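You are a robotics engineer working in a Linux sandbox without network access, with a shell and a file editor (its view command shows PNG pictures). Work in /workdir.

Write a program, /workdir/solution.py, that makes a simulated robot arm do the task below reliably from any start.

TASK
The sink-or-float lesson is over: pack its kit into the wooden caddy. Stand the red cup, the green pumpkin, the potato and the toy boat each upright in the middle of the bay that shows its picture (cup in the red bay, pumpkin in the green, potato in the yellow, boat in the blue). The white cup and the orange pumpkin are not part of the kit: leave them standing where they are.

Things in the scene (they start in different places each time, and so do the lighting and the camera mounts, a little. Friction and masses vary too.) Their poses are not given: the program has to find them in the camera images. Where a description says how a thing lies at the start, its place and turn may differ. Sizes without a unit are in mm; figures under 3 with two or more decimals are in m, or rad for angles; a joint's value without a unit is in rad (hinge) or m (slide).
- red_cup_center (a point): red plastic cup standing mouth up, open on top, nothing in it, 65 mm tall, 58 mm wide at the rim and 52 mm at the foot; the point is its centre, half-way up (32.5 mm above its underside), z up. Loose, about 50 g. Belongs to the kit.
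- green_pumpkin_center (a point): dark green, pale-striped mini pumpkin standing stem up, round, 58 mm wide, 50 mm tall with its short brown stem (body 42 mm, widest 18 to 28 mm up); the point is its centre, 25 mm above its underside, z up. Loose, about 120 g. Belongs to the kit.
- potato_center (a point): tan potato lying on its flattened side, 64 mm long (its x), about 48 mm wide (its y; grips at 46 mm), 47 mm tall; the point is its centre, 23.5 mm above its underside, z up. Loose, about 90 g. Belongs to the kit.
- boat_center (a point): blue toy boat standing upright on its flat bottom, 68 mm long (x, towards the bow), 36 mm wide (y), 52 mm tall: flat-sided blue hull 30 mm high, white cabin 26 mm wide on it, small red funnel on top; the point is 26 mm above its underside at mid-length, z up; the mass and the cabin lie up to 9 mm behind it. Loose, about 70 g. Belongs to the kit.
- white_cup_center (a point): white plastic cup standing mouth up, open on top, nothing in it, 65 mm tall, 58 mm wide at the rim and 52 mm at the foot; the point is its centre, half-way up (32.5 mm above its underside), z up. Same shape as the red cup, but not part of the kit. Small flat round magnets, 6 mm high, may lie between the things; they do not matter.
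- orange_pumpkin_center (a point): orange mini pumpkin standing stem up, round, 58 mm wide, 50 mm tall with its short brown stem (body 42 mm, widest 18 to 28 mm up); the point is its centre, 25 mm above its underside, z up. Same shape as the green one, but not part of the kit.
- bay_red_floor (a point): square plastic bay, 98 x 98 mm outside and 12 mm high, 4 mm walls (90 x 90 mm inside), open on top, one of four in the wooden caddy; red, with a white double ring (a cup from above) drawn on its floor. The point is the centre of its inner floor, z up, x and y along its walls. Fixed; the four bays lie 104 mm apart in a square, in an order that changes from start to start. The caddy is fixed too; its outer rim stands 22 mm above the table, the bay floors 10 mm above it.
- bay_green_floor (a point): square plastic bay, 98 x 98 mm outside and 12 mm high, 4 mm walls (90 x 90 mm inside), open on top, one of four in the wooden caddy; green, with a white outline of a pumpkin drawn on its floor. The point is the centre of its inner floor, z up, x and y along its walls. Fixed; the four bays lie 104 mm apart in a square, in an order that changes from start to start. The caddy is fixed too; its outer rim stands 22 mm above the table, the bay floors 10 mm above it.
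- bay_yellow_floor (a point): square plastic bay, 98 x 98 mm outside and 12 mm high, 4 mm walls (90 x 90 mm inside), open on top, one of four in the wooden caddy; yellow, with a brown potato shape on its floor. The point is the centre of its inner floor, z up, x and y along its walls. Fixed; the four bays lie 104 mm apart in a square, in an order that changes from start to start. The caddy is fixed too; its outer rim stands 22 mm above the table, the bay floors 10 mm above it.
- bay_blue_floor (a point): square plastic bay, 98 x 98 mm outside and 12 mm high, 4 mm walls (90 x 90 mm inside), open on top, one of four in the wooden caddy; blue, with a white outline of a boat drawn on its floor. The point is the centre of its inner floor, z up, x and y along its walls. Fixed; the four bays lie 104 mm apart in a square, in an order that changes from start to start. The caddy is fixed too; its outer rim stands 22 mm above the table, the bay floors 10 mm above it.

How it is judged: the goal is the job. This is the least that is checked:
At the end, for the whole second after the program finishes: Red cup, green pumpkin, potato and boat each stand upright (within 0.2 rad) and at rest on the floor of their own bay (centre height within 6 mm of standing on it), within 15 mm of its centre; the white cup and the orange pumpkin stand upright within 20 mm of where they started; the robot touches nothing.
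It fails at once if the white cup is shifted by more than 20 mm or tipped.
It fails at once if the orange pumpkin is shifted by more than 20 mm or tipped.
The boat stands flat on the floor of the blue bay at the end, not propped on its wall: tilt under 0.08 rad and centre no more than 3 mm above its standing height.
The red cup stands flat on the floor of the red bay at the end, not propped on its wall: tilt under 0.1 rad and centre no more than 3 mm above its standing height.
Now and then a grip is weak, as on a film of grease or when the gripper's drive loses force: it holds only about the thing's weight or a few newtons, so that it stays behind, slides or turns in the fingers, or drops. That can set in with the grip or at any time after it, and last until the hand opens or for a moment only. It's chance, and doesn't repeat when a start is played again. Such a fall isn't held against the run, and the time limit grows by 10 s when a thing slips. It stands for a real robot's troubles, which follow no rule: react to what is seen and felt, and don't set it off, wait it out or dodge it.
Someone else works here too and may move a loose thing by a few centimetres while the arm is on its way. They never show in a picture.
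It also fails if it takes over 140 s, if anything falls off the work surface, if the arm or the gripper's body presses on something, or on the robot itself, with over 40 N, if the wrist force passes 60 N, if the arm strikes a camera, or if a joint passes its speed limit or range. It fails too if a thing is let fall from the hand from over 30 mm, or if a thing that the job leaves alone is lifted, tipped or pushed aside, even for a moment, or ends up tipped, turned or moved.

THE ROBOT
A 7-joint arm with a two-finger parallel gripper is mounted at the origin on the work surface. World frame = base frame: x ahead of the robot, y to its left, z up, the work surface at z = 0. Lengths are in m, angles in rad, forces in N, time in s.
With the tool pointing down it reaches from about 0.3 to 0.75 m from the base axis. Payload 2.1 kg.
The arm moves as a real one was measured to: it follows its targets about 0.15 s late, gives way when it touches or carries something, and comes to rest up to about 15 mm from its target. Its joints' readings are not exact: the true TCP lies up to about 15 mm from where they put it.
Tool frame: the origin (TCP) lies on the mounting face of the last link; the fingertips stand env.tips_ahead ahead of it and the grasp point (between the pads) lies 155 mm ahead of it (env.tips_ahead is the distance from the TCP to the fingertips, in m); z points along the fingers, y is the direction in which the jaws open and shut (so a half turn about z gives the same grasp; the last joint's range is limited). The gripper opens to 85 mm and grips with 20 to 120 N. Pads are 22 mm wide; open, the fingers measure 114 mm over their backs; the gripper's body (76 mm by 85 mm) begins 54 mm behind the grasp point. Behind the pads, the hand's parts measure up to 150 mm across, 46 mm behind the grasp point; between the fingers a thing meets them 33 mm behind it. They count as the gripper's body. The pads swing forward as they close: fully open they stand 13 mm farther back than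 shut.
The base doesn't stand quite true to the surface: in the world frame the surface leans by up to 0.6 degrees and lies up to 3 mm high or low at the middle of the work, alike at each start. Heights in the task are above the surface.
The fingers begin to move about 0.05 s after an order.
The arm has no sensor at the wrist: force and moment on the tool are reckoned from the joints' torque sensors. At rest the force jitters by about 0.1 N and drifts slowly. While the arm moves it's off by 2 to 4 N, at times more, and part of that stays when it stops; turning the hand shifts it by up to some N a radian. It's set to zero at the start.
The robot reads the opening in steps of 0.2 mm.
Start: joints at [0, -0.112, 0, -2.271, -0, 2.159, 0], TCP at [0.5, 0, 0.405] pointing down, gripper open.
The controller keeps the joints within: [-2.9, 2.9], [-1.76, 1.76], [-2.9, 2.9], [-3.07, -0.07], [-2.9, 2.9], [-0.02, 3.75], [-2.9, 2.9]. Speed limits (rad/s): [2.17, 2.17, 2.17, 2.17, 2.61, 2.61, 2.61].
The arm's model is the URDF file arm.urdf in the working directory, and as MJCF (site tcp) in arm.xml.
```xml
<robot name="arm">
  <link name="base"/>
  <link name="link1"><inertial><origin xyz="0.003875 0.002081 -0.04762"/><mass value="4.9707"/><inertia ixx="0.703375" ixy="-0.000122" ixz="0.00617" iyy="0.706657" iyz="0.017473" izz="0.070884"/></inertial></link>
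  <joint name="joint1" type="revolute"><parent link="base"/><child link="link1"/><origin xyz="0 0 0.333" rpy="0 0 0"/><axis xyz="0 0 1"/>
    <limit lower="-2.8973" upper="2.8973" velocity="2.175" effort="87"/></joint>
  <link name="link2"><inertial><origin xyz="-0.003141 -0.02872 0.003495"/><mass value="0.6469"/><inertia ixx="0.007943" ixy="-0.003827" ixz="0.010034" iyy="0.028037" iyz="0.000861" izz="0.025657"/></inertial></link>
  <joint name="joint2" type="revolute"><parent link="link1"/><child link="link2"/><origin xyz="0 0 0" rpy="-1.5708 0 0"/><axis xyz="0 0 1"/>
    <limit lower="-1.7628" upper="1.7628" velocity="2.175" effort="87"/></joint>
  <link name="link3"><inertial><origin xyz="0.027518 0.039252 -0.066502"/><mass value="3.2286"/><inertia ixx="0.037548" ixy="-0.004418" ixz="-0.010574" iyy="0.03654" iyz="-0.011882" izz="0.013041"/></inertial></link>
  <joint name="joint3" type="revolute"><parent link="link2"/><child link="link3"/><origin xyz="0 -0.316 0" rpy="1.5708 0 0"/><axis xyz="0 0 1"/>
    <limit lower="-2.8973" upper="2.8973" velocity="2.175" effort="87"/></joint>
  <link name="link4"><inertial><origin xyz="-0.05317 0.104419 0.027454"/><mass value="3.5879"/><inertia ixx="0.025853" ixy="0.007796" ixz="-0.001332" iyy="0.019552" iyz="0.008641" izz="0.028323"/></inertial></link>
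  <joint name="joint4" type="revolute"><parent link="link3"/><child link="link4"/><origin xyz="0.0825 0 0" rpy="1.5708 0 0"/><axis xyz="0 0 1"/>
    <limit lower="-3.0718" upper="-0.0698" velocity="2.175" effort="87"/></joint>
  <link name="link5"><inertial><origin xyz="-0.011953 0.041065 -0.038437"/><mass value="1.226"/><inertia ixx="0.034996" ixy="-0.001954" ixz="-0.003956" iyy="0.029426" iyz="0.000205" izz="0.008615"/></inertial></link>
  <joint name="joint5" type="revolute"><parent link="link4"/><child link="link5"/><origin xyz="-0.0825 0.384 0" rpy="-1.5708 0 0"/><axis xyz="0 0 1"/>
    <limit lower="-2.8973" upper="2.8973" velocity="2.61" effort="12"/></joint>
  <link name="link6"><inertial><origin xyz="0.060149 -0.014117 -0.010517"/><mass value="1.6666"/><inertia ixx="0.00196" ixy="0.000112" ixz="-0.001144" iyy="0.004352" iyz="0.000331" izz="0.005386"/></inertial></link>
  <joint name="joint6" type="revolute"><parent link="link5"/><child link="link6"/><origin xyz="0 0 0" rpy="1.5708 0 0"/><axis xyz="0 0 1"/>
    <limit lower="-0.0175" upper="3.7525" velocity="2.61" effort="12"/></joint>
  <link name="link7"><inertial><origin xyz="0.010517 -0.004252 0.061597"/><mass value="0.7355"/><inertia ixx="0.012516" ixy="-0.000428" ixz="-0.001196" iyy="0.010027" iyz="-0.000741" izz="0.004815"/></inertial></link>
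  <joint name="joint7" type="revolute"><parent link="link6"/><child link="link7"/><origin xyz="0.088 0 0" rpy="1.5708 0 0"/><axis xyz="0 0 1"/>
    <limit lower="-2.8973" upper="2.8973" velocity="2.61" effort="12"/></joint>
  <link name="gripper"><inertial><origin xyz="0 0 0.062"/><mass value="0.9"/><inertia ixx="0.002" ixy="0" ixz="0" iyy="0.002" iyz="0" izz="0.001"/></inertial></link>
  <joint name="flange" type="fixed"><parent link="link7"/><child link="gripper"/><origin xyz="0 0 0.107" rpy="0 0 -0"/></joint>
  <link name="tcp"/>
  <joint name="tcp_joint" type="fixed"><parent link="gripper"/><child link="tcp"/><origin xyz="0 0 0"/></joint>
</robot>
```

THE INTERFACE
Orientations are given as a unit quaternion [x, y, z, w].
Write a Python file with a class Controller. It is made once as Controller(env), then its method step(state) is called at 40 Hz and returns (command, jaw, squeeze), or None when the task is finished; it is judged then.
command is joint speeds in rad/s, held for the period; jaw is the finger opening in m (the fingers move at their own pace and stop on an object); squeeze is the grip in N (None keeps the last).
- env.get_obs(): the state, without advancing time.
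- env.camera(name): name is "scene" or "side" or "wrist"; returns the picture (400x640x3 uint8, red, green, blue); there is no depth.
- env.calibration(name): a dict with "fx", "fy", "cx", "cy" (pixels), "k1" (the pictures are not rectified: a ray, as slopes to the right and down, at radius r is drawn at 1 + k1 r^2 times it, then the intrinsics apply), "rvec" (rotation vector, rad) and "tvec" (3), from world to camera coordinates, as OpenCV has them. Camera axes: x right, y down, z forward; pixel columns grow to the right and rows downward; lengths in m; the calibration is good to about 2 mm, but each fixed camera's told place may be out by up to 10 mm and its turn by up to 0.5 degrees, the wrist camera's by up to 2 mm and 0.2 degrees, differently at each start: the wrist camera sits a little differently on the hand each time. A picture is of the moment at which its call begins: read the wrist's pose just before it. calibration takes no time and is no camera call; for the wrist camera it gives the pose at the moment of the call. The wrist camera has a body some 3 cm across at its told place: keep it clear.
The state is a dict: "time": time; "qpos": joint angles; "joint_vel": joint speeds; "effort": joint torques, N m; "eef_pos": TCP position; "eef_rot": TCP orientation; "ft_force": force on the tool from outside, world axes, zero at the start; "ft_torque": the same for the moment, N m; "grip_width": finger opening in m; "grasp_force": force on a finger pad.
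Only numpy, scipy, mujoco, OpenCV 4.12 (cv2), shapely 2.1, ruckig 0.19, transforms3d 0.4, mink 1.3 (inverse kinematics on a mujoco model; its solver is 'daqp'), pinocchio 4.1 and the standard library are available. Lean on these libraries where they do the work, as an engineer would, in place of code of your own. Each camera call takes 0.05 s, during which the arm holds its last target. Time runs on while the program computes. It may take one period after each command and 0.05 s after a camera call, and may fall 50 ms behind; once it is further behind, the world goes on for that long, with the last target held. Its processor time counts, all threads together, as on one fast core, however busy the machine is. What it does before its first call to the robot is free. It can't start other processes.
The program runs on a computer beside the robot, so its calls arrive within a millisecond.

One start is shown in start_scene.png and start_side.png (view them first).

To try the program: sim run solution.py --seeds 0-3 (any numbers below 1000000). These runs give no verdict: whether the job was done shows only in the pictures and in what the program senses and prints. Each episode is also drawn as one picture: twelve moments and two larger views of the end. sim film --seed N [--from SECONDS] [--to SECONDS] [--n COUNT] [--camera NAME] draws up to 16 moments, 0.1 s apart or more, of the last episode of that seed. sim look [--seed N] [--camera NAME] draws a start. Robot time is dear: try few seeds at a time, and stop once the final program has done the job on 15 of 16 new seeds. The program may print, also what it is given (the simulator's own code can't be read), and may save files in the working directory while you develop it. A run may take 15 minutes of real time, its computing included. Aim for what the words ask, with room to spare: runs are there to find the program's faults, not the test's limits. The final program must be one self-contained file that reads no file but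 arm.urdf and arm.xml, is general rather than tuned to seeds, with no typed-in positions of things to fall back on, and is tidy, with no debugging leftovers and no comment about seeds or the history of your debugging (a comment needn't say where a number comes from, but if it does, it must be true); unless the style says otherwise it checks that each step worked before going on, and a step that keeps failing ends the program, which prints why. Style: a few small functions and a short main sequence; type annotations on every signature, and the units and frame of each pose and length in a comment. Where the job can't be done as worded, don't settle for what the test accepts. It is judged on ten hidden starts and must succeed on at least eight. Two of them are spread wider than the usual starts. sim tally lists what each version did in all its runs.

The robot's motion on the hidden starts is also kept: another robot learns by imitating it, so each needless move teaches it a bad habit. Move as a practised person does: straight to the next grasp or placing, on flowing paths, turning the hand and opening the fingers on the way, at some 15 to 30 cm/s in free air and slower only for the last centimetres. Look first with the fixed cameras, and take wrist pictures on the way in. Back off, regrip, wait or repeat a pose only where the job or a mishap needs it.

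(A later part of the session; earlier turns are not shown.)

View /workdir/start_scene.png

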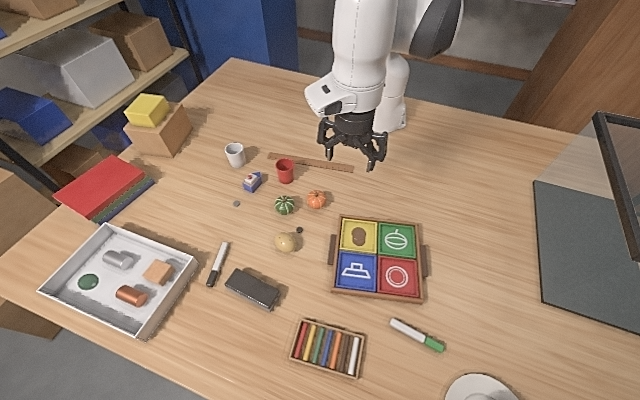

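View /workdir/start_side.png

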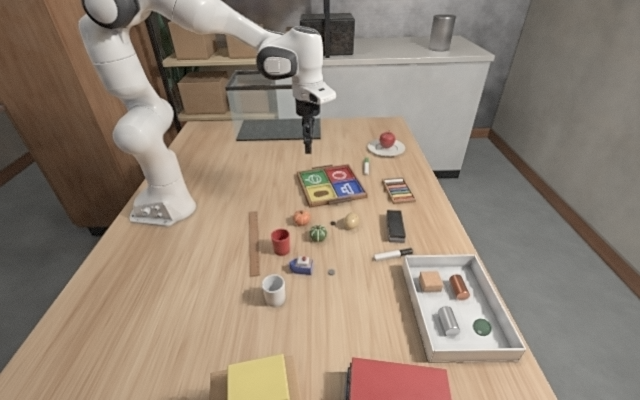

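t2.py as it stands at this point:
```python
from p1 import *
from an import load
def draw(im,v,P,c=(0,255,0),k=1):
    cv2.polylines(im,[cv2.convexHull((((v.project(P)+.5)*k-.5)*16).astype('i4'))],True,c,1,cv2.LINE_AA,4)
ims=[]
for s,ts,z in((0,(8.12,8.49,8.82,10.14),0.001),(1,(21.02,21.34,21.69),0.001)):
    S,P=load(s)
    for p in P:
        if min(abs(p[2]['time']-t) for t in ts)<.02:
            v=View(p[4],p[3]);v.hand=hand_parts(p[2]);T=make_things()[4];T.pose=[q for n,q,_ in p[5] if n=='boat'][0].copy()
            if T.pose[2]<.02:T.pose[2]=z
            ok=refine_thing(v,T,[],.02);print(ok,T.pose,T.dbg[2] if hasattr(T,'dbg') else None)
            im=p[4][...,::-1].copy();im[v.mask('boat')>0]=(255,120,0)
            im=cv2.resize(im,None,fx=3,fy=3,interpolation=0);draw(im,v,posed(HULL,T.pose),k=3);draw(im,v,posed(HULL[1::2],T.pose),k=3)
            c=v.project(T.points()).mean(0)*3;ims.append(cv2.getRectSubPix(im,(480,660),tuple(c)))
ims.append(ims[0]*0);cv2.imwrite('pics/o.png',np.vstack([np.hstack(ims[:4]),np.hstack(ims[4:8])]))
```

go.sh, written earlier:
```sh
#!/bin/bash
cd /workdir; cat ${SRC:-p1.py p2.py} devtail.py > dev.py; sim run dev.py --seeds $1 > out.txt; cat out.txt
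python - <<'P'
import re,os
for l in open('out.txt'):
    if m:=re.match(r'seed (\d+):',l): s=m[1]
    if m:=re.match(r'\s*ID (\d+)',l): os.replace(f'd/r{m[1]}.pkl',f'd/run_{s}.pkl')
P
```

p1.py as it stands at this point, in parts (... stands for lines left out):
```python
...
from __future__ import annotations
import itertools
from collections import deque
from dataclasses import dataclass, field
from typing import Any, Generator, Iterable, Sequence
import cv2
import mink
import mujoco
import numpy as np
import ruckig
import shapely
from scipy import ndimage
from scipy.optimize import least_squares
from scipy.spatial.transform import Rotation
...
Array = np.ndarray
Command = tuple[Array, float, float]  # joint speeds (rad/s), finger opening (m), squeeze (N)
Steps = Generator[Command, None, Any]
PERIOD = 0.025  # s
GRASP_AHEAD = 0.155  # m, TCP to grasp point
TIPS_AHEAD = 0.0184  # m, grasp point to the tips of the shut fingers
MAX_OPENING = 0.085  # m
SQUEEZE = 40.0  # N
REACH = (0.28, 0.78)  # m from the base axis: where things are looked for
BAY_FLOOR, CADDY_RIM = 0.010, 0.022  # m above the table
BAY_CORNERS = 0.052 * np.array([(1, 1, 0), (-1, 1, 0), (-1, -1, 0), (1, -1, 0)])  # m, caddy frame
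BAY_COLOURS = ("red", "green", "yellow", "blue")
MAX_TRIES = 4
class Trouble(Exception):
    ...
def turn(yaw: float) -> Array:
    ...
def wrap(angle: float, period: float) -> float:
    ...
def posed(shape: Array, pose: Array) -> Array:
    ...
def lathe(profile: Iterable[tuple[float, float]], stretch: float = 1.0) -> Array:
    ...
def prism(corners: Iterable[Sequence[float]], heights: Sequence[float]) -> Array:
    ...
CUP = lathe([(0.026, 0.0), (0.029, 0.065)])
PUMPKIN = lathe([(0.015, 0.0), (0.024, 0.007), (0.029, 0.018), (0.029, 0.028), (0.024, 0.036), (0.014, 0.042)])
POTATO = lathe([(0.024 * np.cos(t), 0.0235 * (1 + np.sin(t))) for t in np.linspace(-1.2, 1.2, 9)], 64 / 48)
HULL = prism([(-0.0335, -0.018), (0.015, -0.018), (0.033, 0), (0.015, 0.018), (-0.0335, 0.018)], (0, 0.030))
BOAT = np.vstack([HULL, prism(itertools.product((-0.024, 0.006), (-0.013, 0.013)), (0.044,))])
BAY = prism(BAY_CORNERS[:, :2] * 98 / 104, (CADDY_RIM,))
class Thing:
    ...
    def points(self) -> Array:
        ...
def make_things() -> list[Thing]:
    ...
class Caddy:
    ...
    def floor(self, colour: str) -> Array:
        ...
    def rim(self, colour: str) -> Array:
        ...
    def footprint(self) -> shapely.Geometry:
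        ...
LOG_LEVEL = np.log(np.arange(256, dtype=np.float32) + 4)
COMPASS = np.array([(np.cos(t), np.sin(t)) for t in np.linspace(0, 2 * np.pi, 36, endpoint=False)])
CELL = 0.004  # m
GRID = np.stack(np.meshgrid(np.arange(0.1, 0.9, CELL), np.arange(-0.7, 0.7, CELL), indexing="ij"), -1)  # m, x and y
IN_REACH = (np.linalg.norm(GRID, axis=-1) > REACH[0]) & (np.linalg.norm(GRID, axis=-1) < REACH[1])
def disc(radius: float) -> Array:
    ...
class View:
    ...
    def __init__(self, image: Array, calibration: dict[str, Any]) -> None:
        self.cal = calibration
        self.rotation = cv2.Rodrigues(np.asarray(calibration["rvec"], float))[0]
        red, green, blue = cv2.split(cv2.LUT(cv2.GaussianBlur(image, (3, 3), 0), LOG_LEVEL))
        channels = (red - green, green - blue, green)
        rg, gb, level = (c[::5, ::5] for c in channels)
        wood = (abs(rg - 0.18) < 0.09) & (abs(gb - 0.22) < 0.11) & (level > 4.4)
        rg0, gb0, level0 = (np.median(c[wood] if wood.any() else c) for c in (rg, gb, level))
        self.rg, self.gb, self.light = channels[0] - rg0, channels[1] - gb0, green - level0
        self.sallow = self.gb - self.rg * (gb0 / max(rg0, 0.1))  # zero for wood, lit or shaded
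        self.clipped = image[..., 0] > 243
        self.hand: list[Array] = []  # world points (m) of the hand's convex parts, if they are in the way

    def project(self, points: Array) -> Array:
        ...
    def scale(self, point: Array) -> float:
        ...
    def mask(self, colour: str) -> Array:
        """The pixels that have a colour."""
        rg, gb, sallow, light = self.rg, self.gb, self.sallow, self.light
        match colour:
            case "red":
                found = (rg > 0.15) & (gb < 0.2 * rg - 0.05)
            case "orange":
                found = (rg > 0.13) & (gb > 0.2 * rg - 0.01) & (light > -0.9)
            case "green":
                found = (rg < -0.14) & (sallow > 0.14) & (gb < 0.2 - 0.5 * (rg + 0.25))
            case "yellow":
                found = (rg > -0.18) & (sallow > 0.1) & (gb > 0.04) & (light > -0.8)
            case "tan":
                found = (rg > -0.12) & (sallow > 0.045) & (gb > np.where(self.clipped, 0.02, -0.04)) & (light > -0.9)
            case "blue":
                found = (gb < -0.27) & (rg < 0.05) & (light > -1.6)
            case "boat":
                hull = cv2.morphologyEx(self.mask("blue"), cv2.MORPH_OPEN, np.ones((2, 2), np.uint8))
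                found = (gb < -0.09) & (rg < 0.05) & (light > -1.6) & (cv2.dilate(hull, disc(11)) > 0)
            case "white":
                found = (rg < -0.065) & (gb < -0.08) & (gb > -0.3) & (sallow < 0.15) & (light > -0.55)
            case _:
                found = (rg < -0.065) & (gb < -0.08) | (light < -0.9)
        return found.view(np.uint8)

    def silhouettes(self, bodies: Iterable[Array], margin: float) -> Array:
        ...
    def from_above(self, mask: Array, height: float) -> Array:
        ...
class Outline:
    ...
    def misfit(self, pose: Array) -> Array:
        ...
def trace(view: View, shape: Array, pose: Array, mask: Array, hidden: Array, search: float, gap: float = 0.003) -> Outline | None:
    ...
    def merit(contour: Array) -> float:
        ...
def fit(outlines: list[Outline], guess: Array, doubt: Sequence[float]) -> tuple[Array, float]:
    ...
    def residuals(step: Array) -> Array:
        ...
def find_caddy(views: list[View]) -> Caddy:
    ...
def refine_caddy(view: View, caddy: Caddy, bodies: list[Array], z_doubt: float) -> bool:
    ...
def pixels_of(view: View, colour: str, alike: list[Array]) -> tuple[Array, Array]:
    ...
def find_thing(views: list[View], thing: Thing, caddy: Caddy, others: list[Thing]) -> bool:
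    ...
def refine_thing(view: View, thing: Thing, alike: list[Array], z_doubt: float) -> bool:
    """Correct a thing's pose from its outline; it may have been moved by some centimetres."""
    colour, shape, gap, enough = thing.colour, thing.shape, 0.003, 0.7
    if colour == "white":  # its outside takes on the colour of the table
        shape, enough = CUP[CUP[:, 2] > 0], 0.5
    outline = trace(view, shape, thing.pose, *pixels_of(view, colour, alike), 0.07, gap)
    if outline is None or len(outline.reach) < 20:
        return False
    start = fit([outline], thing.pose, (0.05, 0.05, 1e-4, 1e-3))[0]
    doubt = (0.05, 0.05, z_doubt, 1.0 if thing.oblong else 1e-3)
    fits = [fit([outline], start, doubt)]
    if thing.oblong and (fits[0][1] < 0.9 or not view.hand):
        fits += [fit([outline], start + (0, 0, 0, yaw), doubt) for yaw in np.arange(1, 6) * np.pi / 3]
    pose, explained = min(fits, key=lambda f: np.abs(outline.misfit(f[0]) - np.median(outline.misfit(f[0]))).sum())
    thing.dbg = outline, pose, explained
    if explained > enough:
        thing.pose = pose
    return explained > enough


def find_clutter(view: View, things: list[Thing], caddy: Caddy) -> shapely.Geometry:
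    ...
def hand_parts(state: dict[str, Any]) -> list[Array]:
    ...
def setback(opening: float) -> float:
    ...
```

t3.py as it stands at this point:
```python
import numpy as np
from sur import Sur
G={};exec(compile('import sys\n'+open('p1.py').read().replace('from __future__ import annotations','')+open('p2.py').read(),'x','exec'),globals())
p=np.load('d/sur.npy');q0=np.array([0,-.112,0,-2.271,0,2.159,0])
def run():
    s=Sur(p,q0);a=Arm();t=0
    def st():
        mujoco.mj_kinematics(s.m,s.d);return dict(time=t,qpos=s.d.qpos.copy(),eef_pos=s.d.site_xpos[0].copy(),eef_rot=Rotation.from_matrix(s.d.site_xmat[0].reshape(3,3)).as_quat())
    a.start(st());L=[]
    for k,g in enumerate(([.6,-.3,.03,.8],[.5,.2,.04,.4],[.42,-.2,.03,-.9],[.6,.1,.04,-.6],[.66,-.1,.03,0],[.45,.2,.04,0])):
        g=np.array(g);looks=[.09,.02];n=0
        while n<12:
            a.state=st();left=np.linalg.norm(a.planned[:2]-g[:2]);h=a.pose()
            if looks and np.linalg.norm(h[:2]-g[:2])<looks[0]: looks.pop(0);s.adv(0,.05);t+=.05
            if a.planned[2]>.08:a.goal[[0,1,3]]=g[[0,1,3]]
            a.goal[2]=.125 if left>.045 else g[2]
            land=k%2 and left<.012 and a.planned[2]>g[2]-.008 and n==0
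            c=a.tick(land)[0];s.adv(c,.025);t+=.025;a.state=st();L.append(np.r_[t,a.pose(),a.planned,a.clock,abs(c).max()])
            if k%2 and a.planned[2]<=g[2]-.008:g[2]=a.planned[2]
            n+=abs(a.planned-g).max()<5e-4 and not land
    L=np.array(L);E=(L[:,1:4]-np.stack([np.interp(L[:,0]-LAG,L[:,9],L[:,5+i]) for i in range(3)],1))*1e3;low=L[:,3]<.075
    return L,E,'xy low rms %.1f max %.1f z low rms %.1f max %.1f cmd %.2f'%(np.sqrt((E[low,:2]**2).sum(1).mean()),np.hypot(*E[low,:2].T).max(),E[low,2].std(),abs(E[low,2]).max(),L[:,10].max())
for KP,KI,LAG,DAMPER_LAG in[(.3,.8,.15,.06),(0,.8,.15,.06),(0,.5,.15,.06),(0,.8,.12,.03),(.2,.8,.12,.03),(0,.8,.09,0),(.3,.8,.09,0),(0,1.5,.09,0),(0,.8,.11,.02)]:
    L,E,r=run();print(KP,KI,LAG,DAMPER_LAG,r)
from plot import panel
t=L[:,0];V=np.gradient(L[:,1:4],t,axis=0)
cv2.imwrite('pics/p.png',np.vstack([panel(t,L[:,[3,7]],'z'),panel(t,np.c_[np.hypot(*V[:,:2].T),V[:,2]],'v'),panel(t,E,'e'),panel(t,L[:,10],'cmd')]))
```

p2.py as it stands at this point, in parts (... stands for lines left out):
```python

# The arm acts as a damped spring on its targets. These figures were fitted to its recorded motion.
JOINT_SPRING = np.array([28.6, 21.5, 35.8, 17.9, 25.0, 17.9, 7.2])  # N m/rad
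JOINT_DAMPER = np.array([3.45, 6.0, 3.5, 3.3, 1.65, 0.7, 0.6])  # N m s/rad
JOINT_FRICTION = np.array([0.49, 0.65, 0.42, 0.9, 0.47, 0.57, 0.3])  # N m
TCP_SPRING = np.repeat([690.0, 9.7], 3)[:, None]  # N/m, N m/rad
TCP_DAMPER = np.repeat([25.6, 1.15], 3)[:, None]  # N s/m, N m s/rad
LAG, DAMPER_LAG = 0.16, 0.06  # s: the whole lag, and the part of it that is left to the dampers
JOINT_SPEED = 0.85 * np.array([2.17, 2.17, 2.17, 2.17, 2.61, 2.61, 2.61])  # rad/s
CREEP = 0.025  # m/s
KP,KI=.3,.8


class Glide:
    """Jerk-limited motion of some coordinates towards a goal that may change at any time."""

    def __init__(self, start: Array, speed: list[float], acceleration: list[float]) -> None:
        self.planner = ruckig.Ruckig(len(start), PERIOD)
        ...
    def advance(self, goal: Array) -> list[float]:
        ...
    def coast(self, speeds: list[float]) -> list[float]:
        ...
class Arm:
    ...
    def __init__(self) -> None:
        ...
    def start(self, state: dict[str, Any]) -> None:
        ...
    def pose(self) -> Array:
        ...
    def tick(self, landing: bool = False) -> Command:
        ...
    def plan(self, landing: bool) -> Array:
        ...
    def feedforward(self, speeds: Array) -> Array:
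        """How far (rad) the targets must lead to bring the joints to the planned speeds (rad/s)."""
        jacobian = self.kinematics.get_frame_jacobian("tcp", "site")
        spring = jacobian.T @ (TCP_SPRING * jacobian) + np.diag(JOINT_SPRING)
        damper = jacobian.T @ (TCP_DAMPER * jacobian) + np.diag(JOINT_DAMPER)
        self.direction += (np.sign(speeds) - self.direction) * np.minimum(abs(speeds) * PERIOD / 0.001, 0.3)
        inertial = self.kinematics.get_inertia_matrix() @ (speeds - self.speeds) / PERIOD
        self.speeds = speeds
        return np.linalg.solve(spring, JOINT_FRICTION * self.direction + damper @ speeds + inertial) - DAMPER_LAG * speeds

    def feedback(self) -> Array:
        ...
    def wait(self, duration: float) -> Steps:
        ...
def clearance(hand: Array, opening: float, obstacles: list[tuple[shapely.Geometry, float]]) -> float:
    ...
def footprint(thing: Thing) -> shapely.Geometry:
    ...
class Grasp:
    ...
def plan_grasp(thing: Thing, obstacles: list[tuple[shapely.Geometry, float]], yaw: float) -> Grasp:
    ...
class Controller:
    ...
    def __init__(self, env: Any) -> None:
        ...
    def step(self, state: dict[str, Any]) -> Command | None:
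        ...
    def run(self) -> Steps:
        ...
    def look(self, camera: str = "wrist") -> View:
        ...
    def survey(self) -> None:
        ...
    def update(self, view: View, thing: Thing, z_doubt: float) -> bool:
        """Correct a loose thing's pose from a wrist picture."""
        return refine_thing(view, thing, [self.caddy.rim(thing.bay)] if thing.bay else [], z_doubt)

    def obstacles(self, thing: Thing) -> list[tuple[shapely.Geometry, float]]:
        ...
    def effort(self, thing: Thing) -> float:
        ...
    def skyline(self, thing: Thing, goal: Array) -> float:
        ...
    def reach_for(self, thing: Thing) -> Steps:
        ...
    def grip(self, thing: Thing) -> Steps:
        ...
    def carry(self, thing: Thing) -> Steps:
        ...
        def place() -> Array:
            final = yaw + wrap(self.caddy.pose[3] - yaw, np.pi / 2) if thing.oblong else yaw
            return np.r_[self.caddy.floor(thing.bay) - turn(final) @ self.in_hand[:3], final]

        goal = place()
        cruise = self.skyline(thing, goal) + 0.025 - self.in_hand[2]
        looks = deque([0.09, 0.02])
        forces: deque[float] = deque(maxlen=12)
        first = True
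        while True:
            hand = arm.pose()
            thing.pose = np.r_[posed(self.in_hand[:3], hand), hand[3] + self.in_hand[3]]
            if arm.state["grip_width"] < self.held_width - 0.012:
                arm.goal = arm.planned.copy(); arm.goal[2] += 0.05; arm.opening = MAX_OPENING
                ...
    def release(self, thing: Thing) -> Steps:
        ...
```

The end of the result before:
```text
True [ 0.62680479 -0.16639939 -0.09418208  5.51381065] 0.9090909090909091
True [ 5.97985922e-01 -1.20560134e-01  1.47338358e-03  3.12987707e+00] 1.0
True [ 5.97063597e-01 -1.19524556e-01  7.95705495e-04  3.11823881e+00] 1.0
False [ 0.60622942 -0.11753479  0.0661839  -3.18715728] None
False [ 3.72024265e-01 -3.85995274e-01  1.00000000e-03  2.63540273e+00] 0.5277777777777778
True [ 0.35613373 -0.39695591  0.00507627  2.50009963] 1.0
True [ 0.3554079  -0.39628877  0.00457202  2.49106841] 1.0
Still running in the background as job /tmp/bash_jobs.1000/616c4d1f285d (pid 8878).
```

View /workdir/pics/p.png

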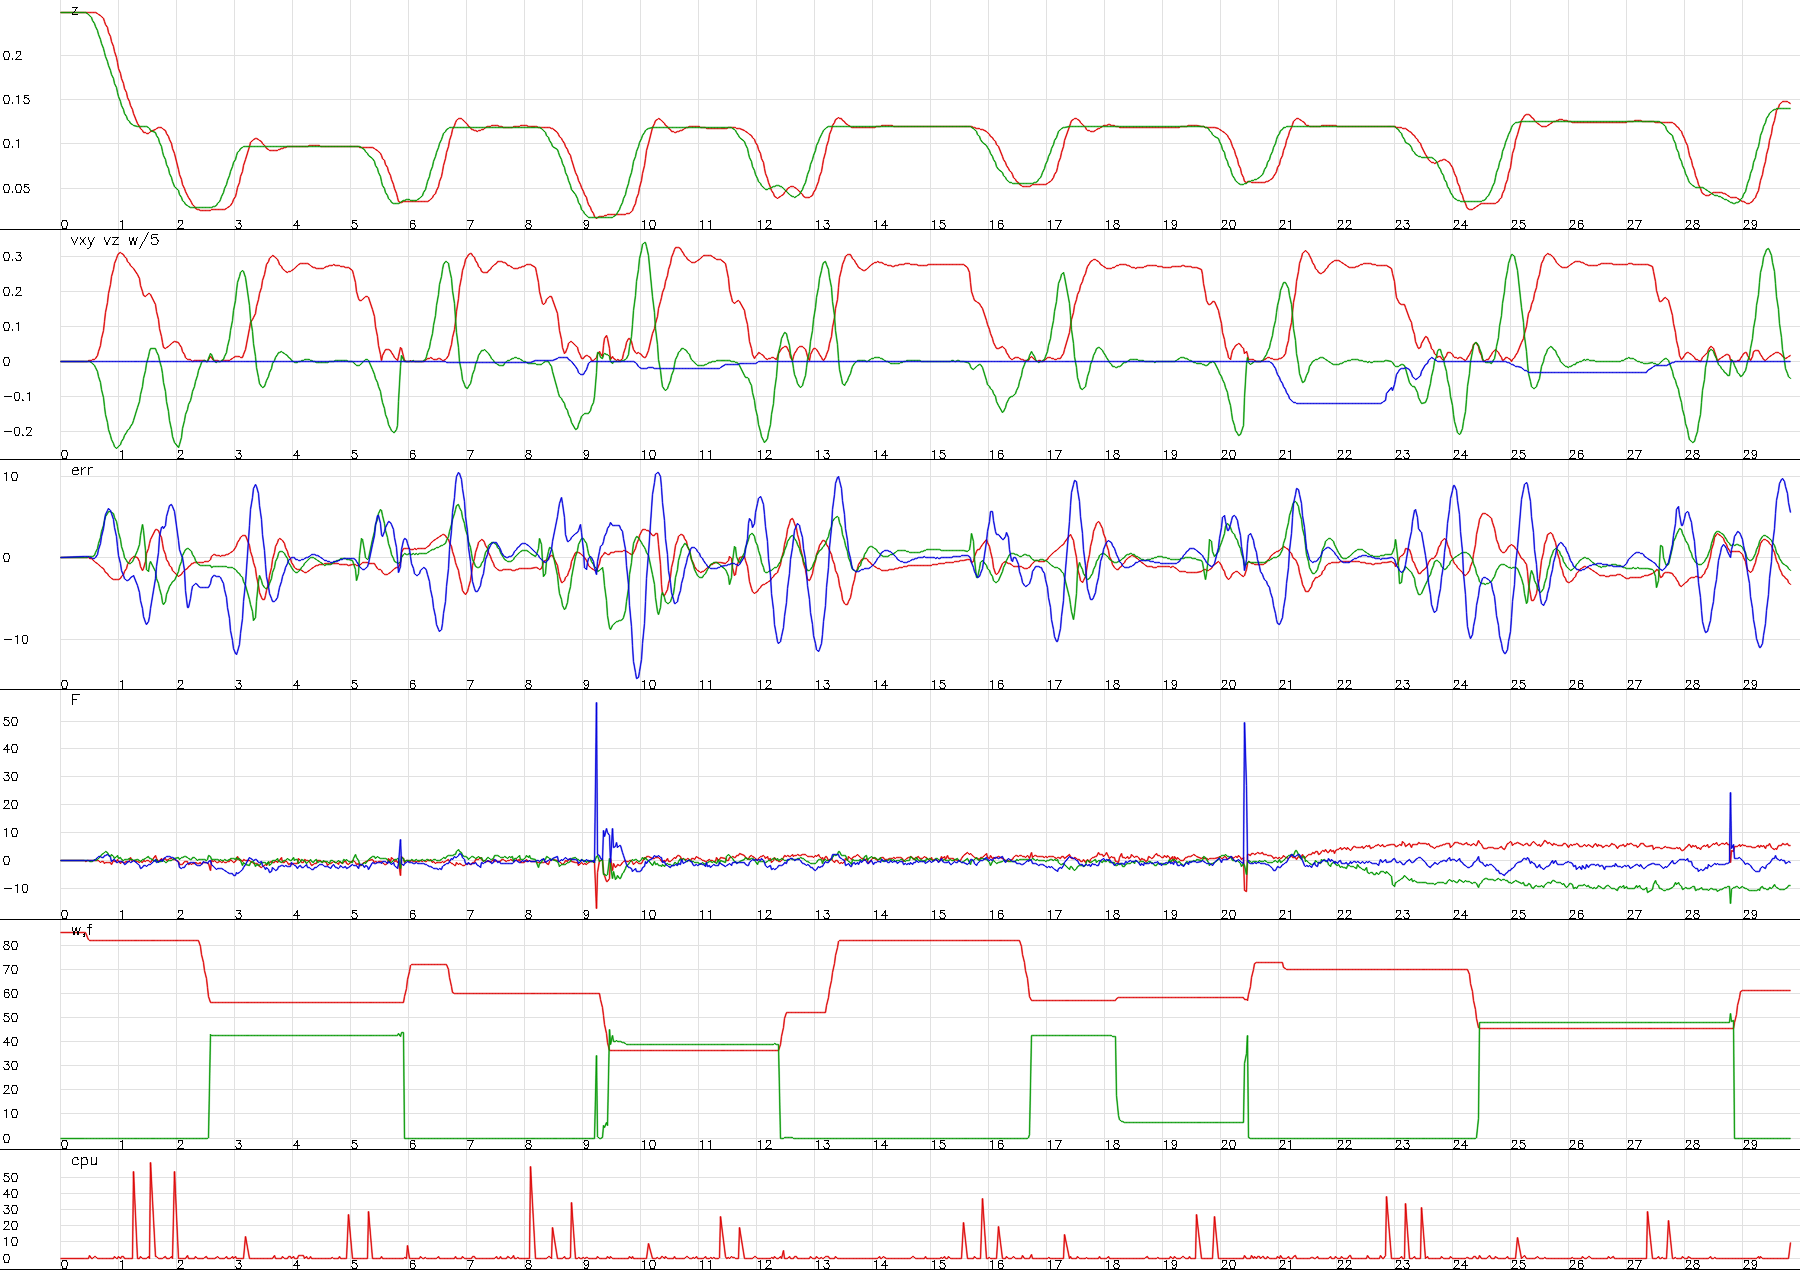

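```bash
cd /workdir; kill -- -$(cat /tmp/bash_jobs.1000/616c4d1f285d/pid); sed -i 's/colour, shape, gap, enough = thing.colour, thing.shape, 0.003, 0.7/colour, shape, gap, enough = thing.colour, thing.shape, 0.012 if thing.colour == "boat" else 0.003, 0.7/' p1.py; python t2.py
sed -i 's/looks=\[.09,.02\];n=0/looks=[.09,.02];n=0;dn=0/; s/a.planned\[2\]>g\[2\]-.008 and n==0/not dn/; s/if k%2 and a.planned\[2\]<=g\[2\]-.008:g\[2\]=a.planned\[2\]/if land and a.planned[2]<=g[2]-.008:g[2]=a.planned[2];dn=1/; s/while n<12:/while n<12 and t<40:/' t3.py; timeout 200 python t3.py
```

View /workdir/pics/p.png

View /workdir/pics/o.png

```text
True [ 0.62680479 -0.16639939 -0.09418208  5.51381065] 0.9090909090909091
True [ 5.97985922e-01 -1.20560134e-01  1.47338358e-03  3.12987707e+00] 1.0
True [ 5.97063597e-01 -1.19524556e-01  7.95705495e-04  3.11823881e+00] 1.0
False [ 0.60622942 -0.11753479  0.0661839  -3.18715728] 0.6666666666666666
False [ 3.72024265e-01 -3.85995274e-01  1.00000000e-03  2.63540273e+00] 0.5277777777777778
True [ 0.35613373 -0.39695591  0.00507627  2.50009963] 1.0
True [ 0.3554079  -0.39628877  0.00457202  2.49106841] 1.0
0.3 0.8 0.15 0.06 xy low rms 1.5 max 3.4 z low rms 2.2 max 6.4 cmd 1.92
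0 0.8 0.15 0.06 xy low rms 1.5 max 3.3 z low rms 2.3 max 6.4 cmd 1.82
0 0.5 0.15 0.06 xy low rms 1.3 max 2.9 z low rms 2.2 max 6.0 cmd 1.88
0 0.8 0.12 0.03 xy low rms 1.3 max 3.1 z low rms 1.4 max 4.0 cmd 1.89
0.2 0.8 0.12 0.03 xy low rms 1.1 max 2.9 z low rms 1.3 max 3.8 cmd 1.92
0 0.8 0.09 0 xy low rms 1.2 max 3.3 z low rms 0.9 max 2.4 cmd 1.90
0.3 0.8 0.09 0 xy low rms 1.0 max 2.9 z low rms 1.0 max 2.0 cmd 1.95
0 1.5 0.09 0 xy low rms 1.3 max 3.3 z low rms 0.9 max 2.5 cmd 1.90
0 0.8 0.11 0.02 xy low rms 1.2 max 3.0 z low rms 1.0 max 3.6 cmd 1.87
```

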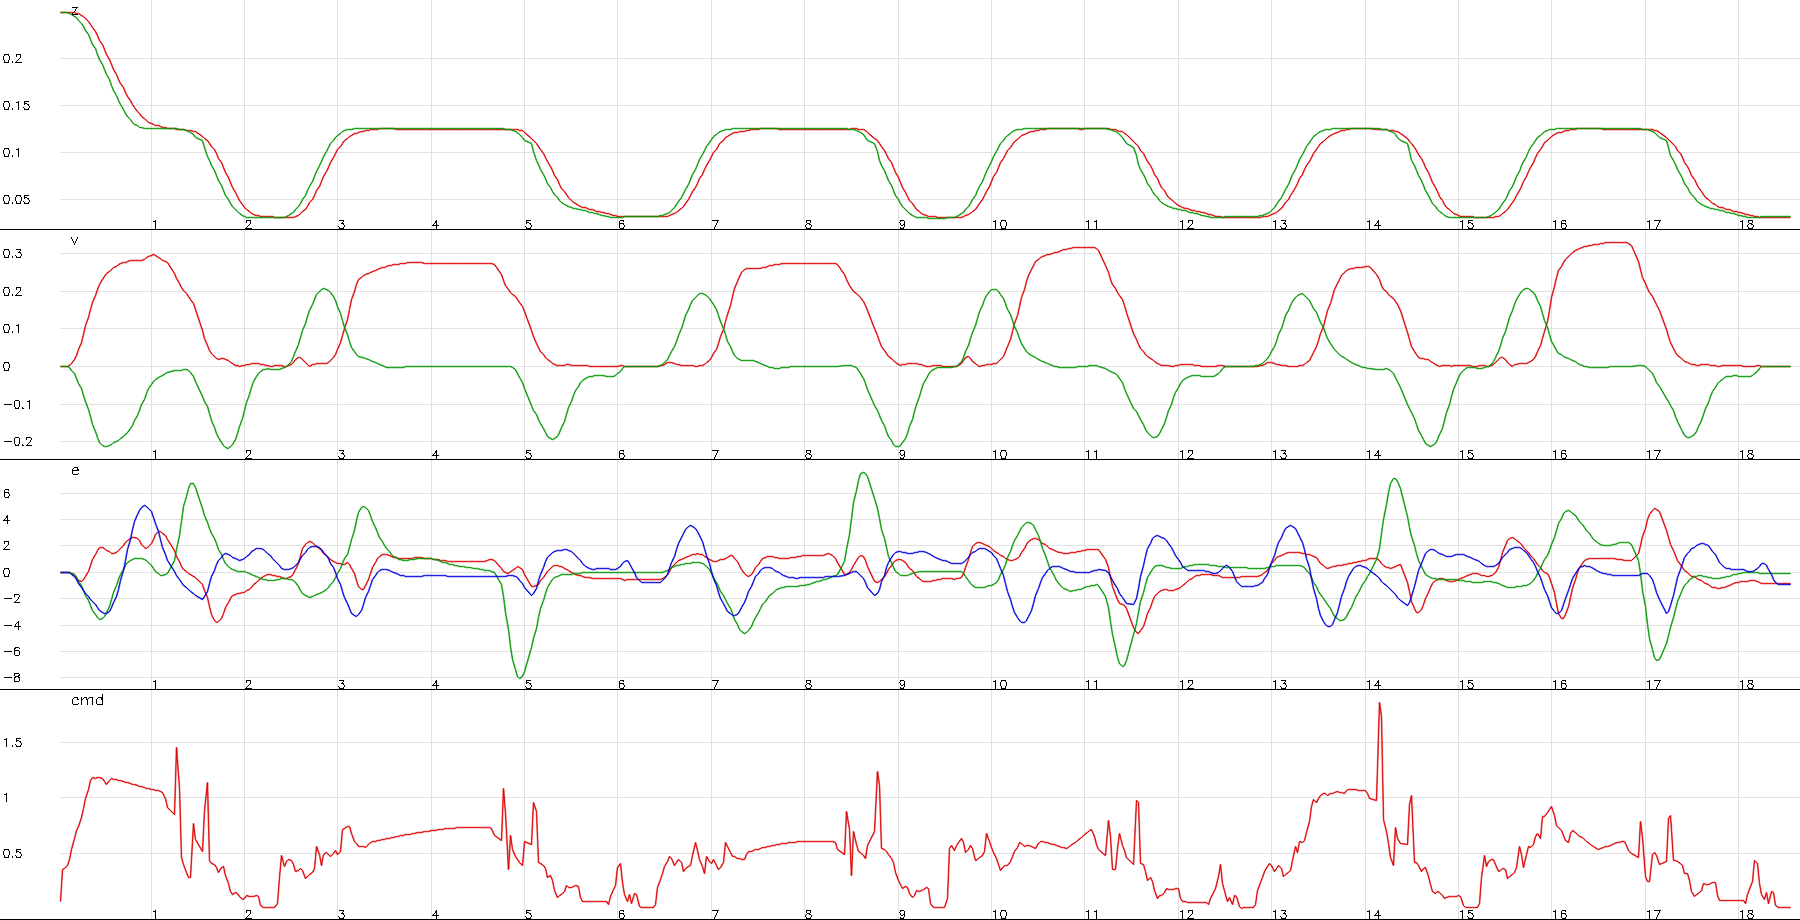

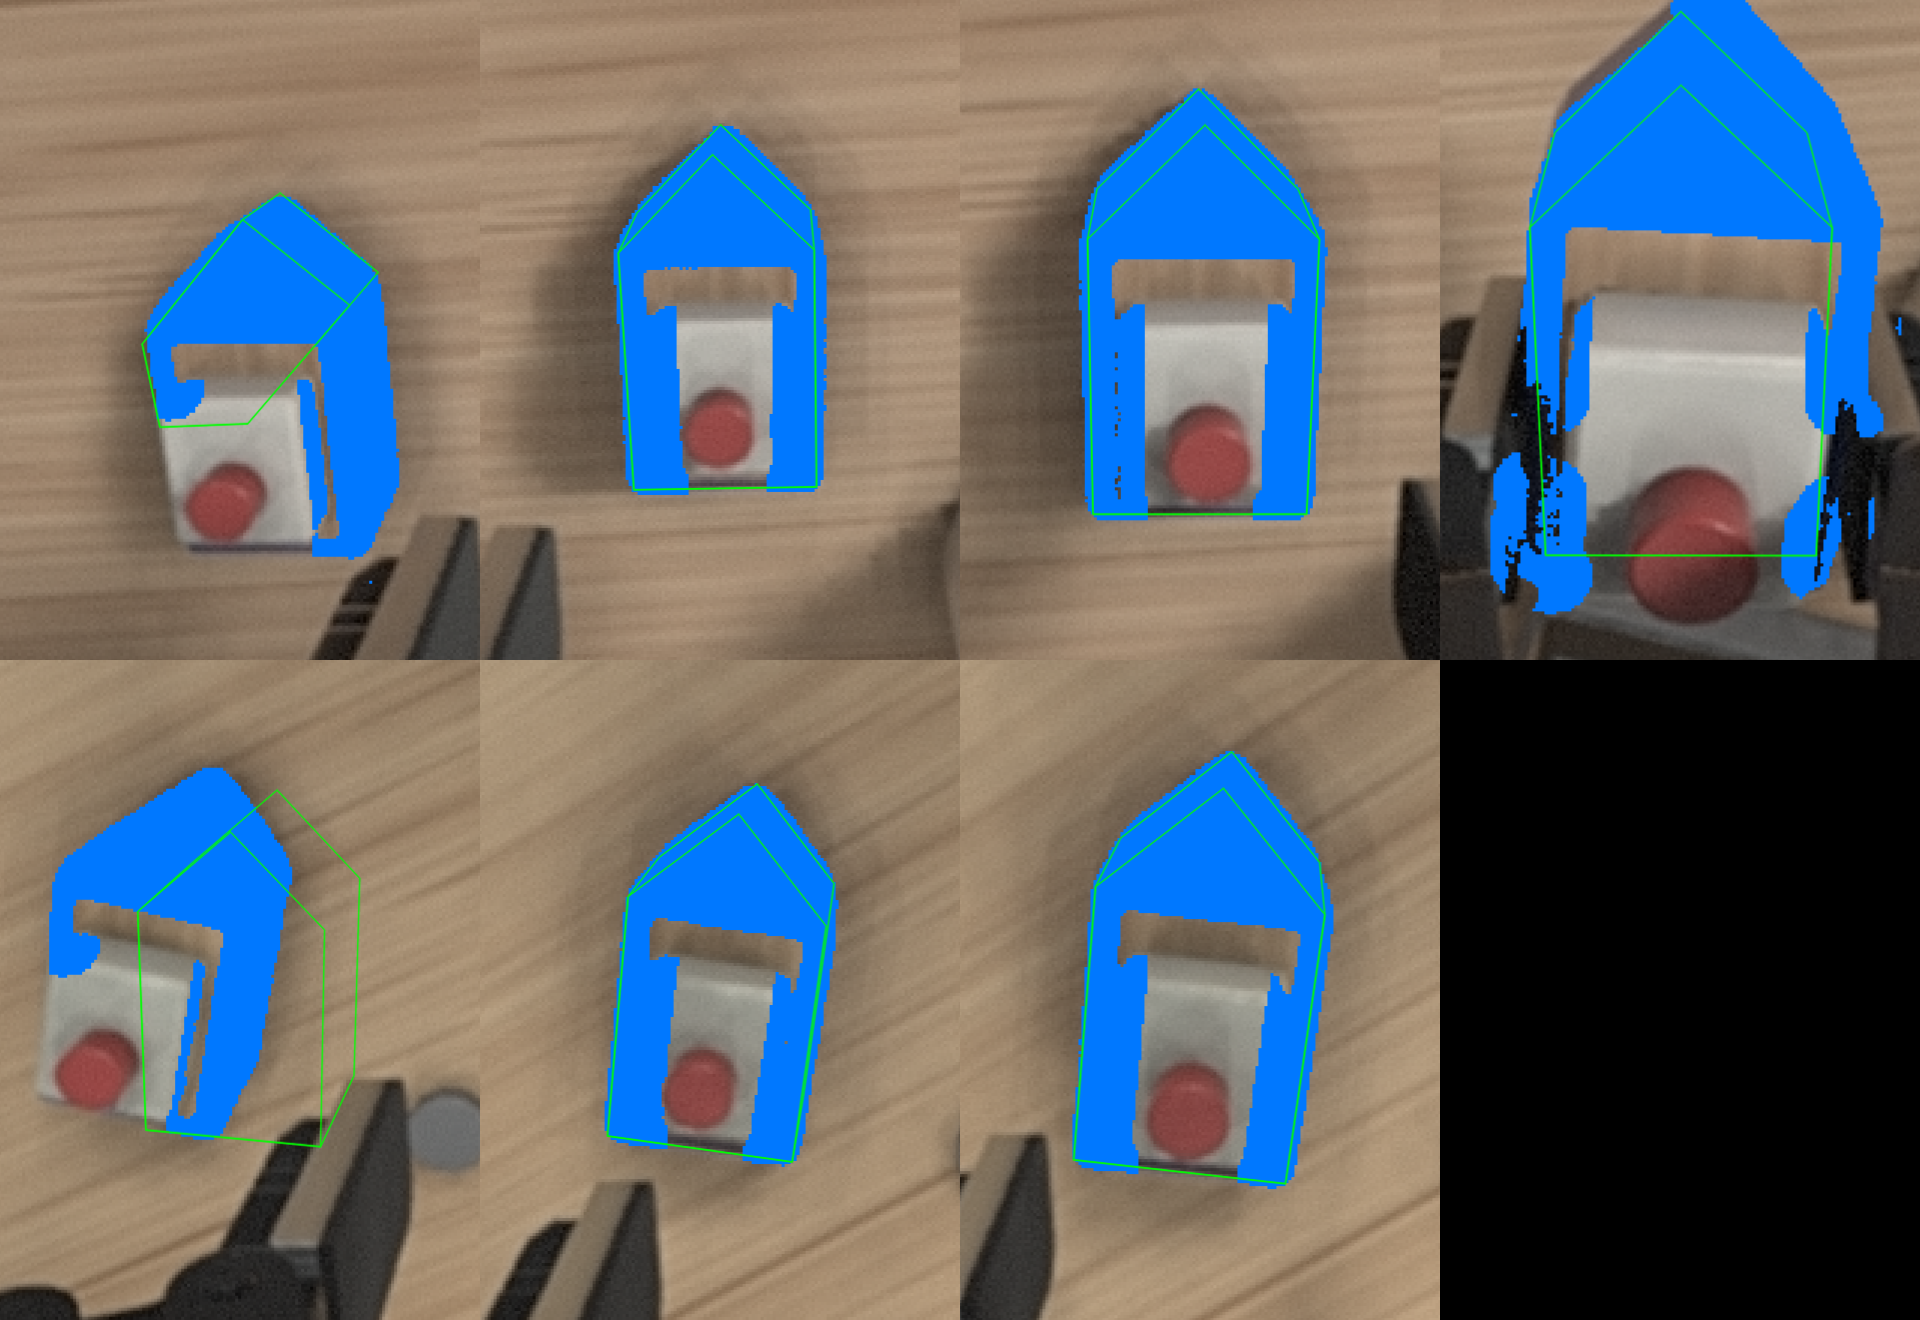

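```bash
cd /workdir; python - <<'E'
s=open('p1.py').read()
def rep(a,b):
    global s
    assert s.count(a)==1,a
    s=s.replace(a,b)
rep("found = (gb < -0.09) & (rg < 0.05) & (light > -1.6) & (cv2.dilate(hull, disc(11)) > 0)","""near, around = (cv2.dilate(hull, np.ones((3 + round(size * self.table_scale),) * 2, np.uint8)) > 0 for size in (0.008, 0.05))
                found = (gb < -0.09) & (rg < 0.05) & (near & (light > -1.6) | around & (light > -0.3))""")
rep('''        red, green, blue =''','''        eye = -self.rotation.T @ calibration["tvec"]
        self.table_scale = calibration["fx"] * -self.rotation[2, 2] / eye[2]  # pixels per m in the middle of the table
        red, green, blue =''')
rep('0.012 if thing.colour == "boat" else 0.003','0.003')
open('p1.py','w').write(s)
s=open('p2.py').read()
rep(" - DAMPER_LAG * speeds","");rep("LAG, DAMPER_LAG = 0.16, 0.06  # s: the whole lag, and the part of it that is left to the dampers","LAG = 0.09  # s by which the joints still trail their plan")
rep("KP,KI=.3,.8\n","");rep("KP *","0.2 *");rep("KI *","0.8 *")
rep('''return refine_thing(view, thing, [self.caddy.rim(thing.bay)] if thing.bay else [], z_doubt)''','''alike = [self.caddy.rim(thing.bay)] if thing.bay else []
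        alike += [t.points() for t in self.things if (thing.colour, t.colour) in (("boat", "white"), ("white", "boat"))]
        return refine_thing(view, thing, alike, z_doubt)''')
rep("arm.goal = arm.planned.copy(); arm.goal[2] += 0.05;","arm.goal = arm.planned.copy(); arm.goal[2] += 0.07;")
open('p2.py','w').write(s)
E
python t2.py; sed -i 's/^import pickle as _p.*/&\nnp.set_printoptions(suppress=True)/' devtail.py; timeout 900 ./go.sh 2-9 | grep -v -e ' True ' -e drawn
```

```text
True [ 6.01710746e-01 -1.20339560e-01 -2.86817734e-04  3.20666693e+00] 0.9230769230769231
True [ 5.97985922e-01 -1.20560134e-01  1.47338358e-03  3.12987707e+00] 1.0
True [ 5.97063597e-01 -1.19524556e-01  7.95705495e-04  3.11823881e+00] 1.0
False [ 0.60622942 -0.11753479  0.0661839  -3.18715728] None
True [ 0.35974637 -0.3965105   0.00645229  2.499361  ] 0.7777777777777778
True [ 0.35613373 -0.39695591  0.00507627  2.50009963] 1.0
True [ 0.3554079  -0.39628877  0.00457202  2.49106841] 1.0
seed 2: ran (22.81 s, 0.16 s of it while the program computed)
  peaks (forces smoothed over 0.04 s; joint_speed as a share of its limit): {'wrist_N': 25.38, 'joint_speed': 0.64}; upsets: ['red_cup was moved 19 mm at 0.8 s']
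  printed:
    ID 5835
    1.86 grip [ -0.2   0.7 -52.2  31. ] 0.056398000000000004 40.63821501618804
    3.08 caddy False [0. 0. 0. 0.] [ 634.6  113.3   -4.4 -172.4]
    3.93 down [-0.2 -0.2 -1.3  1.9] 68.4 0.056398000000000004
    7.28 grip [  0.6  -0.3 -30.9  29.3] 0.056225000000000004 43.04298678373016
    9.88 down [-0.9  0.5 -2.4 -3. ] 13.9 0.056225000000000004
    12.68 grip [  5.9  -0.3 -31.4   0.6] 0.035119 41.61520779132843
    14.16 caddy False [0. 0. 0. 0.] [ 633.6  109.9   -3.4 -179.1]
    14.46 caddy False [0. 0. 0. 0.] [ 633.6  109.9   -3.4 -179.1]
    14.96 down [-1.4  0.2  4.3 -0.5] 25.1 0.035119
    17.81 grip [  0.1  -0.3 -32.   -1.5] 0.045845000000000004 35.53155968198553
    20.43 down [-0.1  0.3 -9.3  0.3] 1.6 0.045845000000000004
seed 3: ran (24.92 s, 0.17 s of it while the program computed)
  peaks (forces smoothed over 0.04 s; joint_speed as a share of its limit): {'wrist_N': 27.58, 'joint_speed': 0.61}; upsets: ['red_cup was moved 25 mm at 0.7 s']
  printed:
    ID 7563
    2.12 grip [  0.3   0.1 -30.4 289.8] 0.056571 42.55818857811391
    4.07 down [-1.2 -0.5 -6.5 -0.7] 11.5 0.056398000000000004
    5.54 boat False d=0.090 z=0.120 [0. 0. 0. 0.] [ 613.5 -126.5   -4.3 2778.7]
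    7.22 grip [  -6.8    0.   -31.7 3139.5] 0.035119 41.79744243621826
    9.82 down [-1.5 -0.3 -3.2 -4.3] 50.5 0.035292000000000004
    13.69 grip [  0.9  -0.1 -53.5 -43. ] 0.056398000000000004 42.08515135163907
    16.14 down [-0.9  0.3  4.1 -4.5] 52.8 0.056225000000000004
    19.37 grip [  -0.2    1.2  -31.7 3140.6] 0.045499 41.28864526748657
    22.54 down [-0.4  0.6 -8.5 -0.4] 20.9 0.045499
seed 4: ran (9.94 s, 0.17 s of it while the program computed)
  peaks (forces smoothed over 0.04 s; joint_speed as a share of its limit): {'wrist_N': 36.06, 'joint_speed': 0.57}
  printed:
    ID 324
    2.37 grip [ -1.5   0.1 -32.3   1.3] 0.045326 41.59018635749817
    3.22 caddy False [0. 0. 0. 0.] [ 497.5   95.9   -5.4 -176.8]
    3.99 down [-1.5  0.2  5.3  3.6] 81.2 0.045326
    6.44 grip [  0.1   0.3 -52.5 212. ] 0.055533 38.72240259470345
    Stopped: lost the red cup at 6.9917
seed 5: ran (30.45 s, 0.17 s of it while the program computed)
  peaks (forces smoothed over 0.04 s; joint_speed as a share of its limit): {'wrist_N': 35.08, 'joint_speed': 0.59}
  printed:
    ID 30642
    2.58 grip [ -0.5   0.3 -30.5  23.2] 0.056398000000000004 41.51796699967235
    5.65 down [ 0.9 -0.1 -5.3 -1.8] 0.4 0.056225000000000004
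    9.32 grip [  0.5  -0.2 -53.1  22.3] 0.055533 38.85065535923786
    12.40 down [-1.4  0.1  0.9 -3.7] 57.6 0.055533
    15.38 grip [  5.8  -0.4 -31.3   3.4] 0.035119 41.71107888221741
    16.68 caddy False [0. 0. 0. 0.] [629.7 148.6  -2.  -76.6]
    17.40 down [-1.9  1.1  2.7 -2.1] 99.5 0.035119
    24.85 grip [ -0.3  -0.5 -32.6  -0.7] 0.045845000000000004 25.220363102853298
    27.23 caddy False [0. 0. 0. 0.] [627.7 145.8  -3.6 -83. ]
    28.07 down [ -1.2  -0.9 -10.7  -0. ] -0.8 0.045672000000000004
seed 6: ran (26.81 s, 0.16 s of it while the program computed)
  peaks (forces smoothed over 0.04 s; joint_speed as a share of its limit): {'wrist_N': 36.43, 'joint_speed': 0.5}
  printed:
    ID 95447
    1.91 grip [  0.1   0.4 -28.6  17.2] 0.056398000000000004 42.45481842197478
    3.81 down [ 0.1  0.5 -7.5 -0.8] 43.1 0.056571
    7.63 grip [  0.3  -0.3 -53.3 281.2] 0.056398000000000004 41.161138002462394
    10.31 down [-1.2 -1.4  0.2 -1.1] 62.0 0.056225000000000004
    12.68 boat False d=0.089 z=0.120 [0. 0. 0. 0.] [ 557.6 -313.    -5.5 5833.9]
    14.38 grip [  5.7   0.2 -32.1   0.1] 0.034946 42.32350409030914
    17.16 down [-1.6 -0.4  1.6 -4.9] 83.0 0.035119
    21.08 grip [  0.2  -0.4 -32.9  -1.1] 0.045499 41.696938276290894
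    23.58 caddy False [0. 0. 0. 0.] [467.3 175.6  -0.7 -27.8]
    24.43 down [-2.  -1.  -3.4 -4.2] 66.7 0.045499
seed 7: ran (25.12 s, 0.17 s of it while the program computed)
  peaks (forces smoothed over 0.04 s; joint_speed as a share of its limit): {'wrist_N': 26.4, 'joint_speed': 0.61}
  printed:
    ID 66489
    2.02 grip [ -0.1   0.2 -31.   37.3] 0.056398000000000004 42.65547590330243
    4.45 down [ 0.2  0.5 -2.6 -1.1] 3.8 0.056398000000000004
    6.95 grip [  -5.    -0.4  -31.4 3137.1] 0.035119 42.012149691581726
    9.38 down [-1.4 -1.7  0.5 -3.1] 17.3 0.035119
    13.57 grip [    0.4    -0.5   -53.9 -1170.5] 0.056917 42.843852433143184
    16.15 caddy False [0. 0. 0. 0.] [561.8 169.8  -0.1 -98.9]
    16.98 down [-0.5 -0.  -0.6  2.3] 57.5 0.056917
    18.10 potato False d=0.088 z=0.123 [0. 0. 0. 0.] [ 560.2  -14.8   -3.4 -245.2]
    19.75 grip [ -1.1  -0.4 -32.   -0.7] 0.045499 41.547675132751465
    22.75 down [ 0.5  0.5 -4.  -2.1] 5.8 0.045499
seed 8: ran (26.09 s, 0.09 s of it while the program computed)
  peaks (forces smoothed over 0.04 s; joint_speed as a share of its limit): {'wrist_N': 40.15, 'joint_speed': 0.64}; upsets: ['red_cup was moved 16 mm at 1.3 s']
  printed:
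    ID 39204
    2.14 grip [  5.7   0.  -31.1  -4.6] 0.035119 41.51298522949219
    3.27 caddy False [0. 0. 0. 0.] [455.6 164.4  -4.2 169. ]
    4.34 down [-0.1 -1.3  3.2  3.8] 40.1 0.035119
    7.94 grip [    0.     -0.3   -52.9 -1707.8] 0.055879 38.65444013936212
    9.62 caddy False [0. 0. 0. 0.] [460.6 176.8  -1.4 170.9]
    10.44 down [-1.3  0.1  3.2 -2.8] 37.5 0.055879
    13.67 grip [   0.5    0.2  -30.8 -399.8] 0.056225000000000004 42.74934783694334
    15.67 caddy False [0. 0. 0. 0.] [459.7 169.2  -1.9 173.2]
    15.97 caddy False [0. 0. 0. 0.] [459.7 169.2  -1.9 173.2]
    16.42 down [-1.9 -0.9  0.1 -2.2] 81.5 0.056225000000000004
    18.44 potato False d=0.087 z=0.121 [0. 0. 0. 0.] [ 473.8 -297.1   -4.3 5395.5]
    19.92 grip [ -1.5   0.4 -32.9  -1.7] 0.045326 41.99482798576355
    23.72 down [-0.2 -0.2  2.3 -0. ] 10.4 0.045326
seed 9: ran (27.11 s, 0.16 s of it while the program computed)
  peaks (forces smoothed over 0.04 s; joint_speed as a share of its limit): {'wrist_N': 29.96, 'joint_speed': 0.49}; upsets: ['red_cup was moved 22 mm at 5.9 s']
  printed:
    ID 95513
    1.98 grip [  5.3   0.5 -29.5  -0.6] 0.035292000000000004 41.779155135154724
    3.18 caddy False [0. 0. 0. 0.] [511.8 232.9  -3.4 167.4]
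    3.71 down [-1.1 -0.  -1.2  0.8] 81.7 0.035292000000000004
    6.76 grip [  -0.3    0.1  -31.  -142.6] 0.056398000000000004 40.519845961098326
    9.78 down [-0.3  0.3 -4.  -1.8] 27.0 0.056225000000000004
    13.83 grip [   0.     0.1  -53.3 -144.5] 0.056744 43.030770048862905
    17.51 down [-0.7 -0.1 -3.2 -3.5] 45.7 0.056744
    21.48 grip [  0.5  -0.4 -32.6  -0.6] 0.045326 43.16022455692291
    24.73 down [-1.5 -0.7  1.1  1.4] 54.1 0.045326
8 run
```

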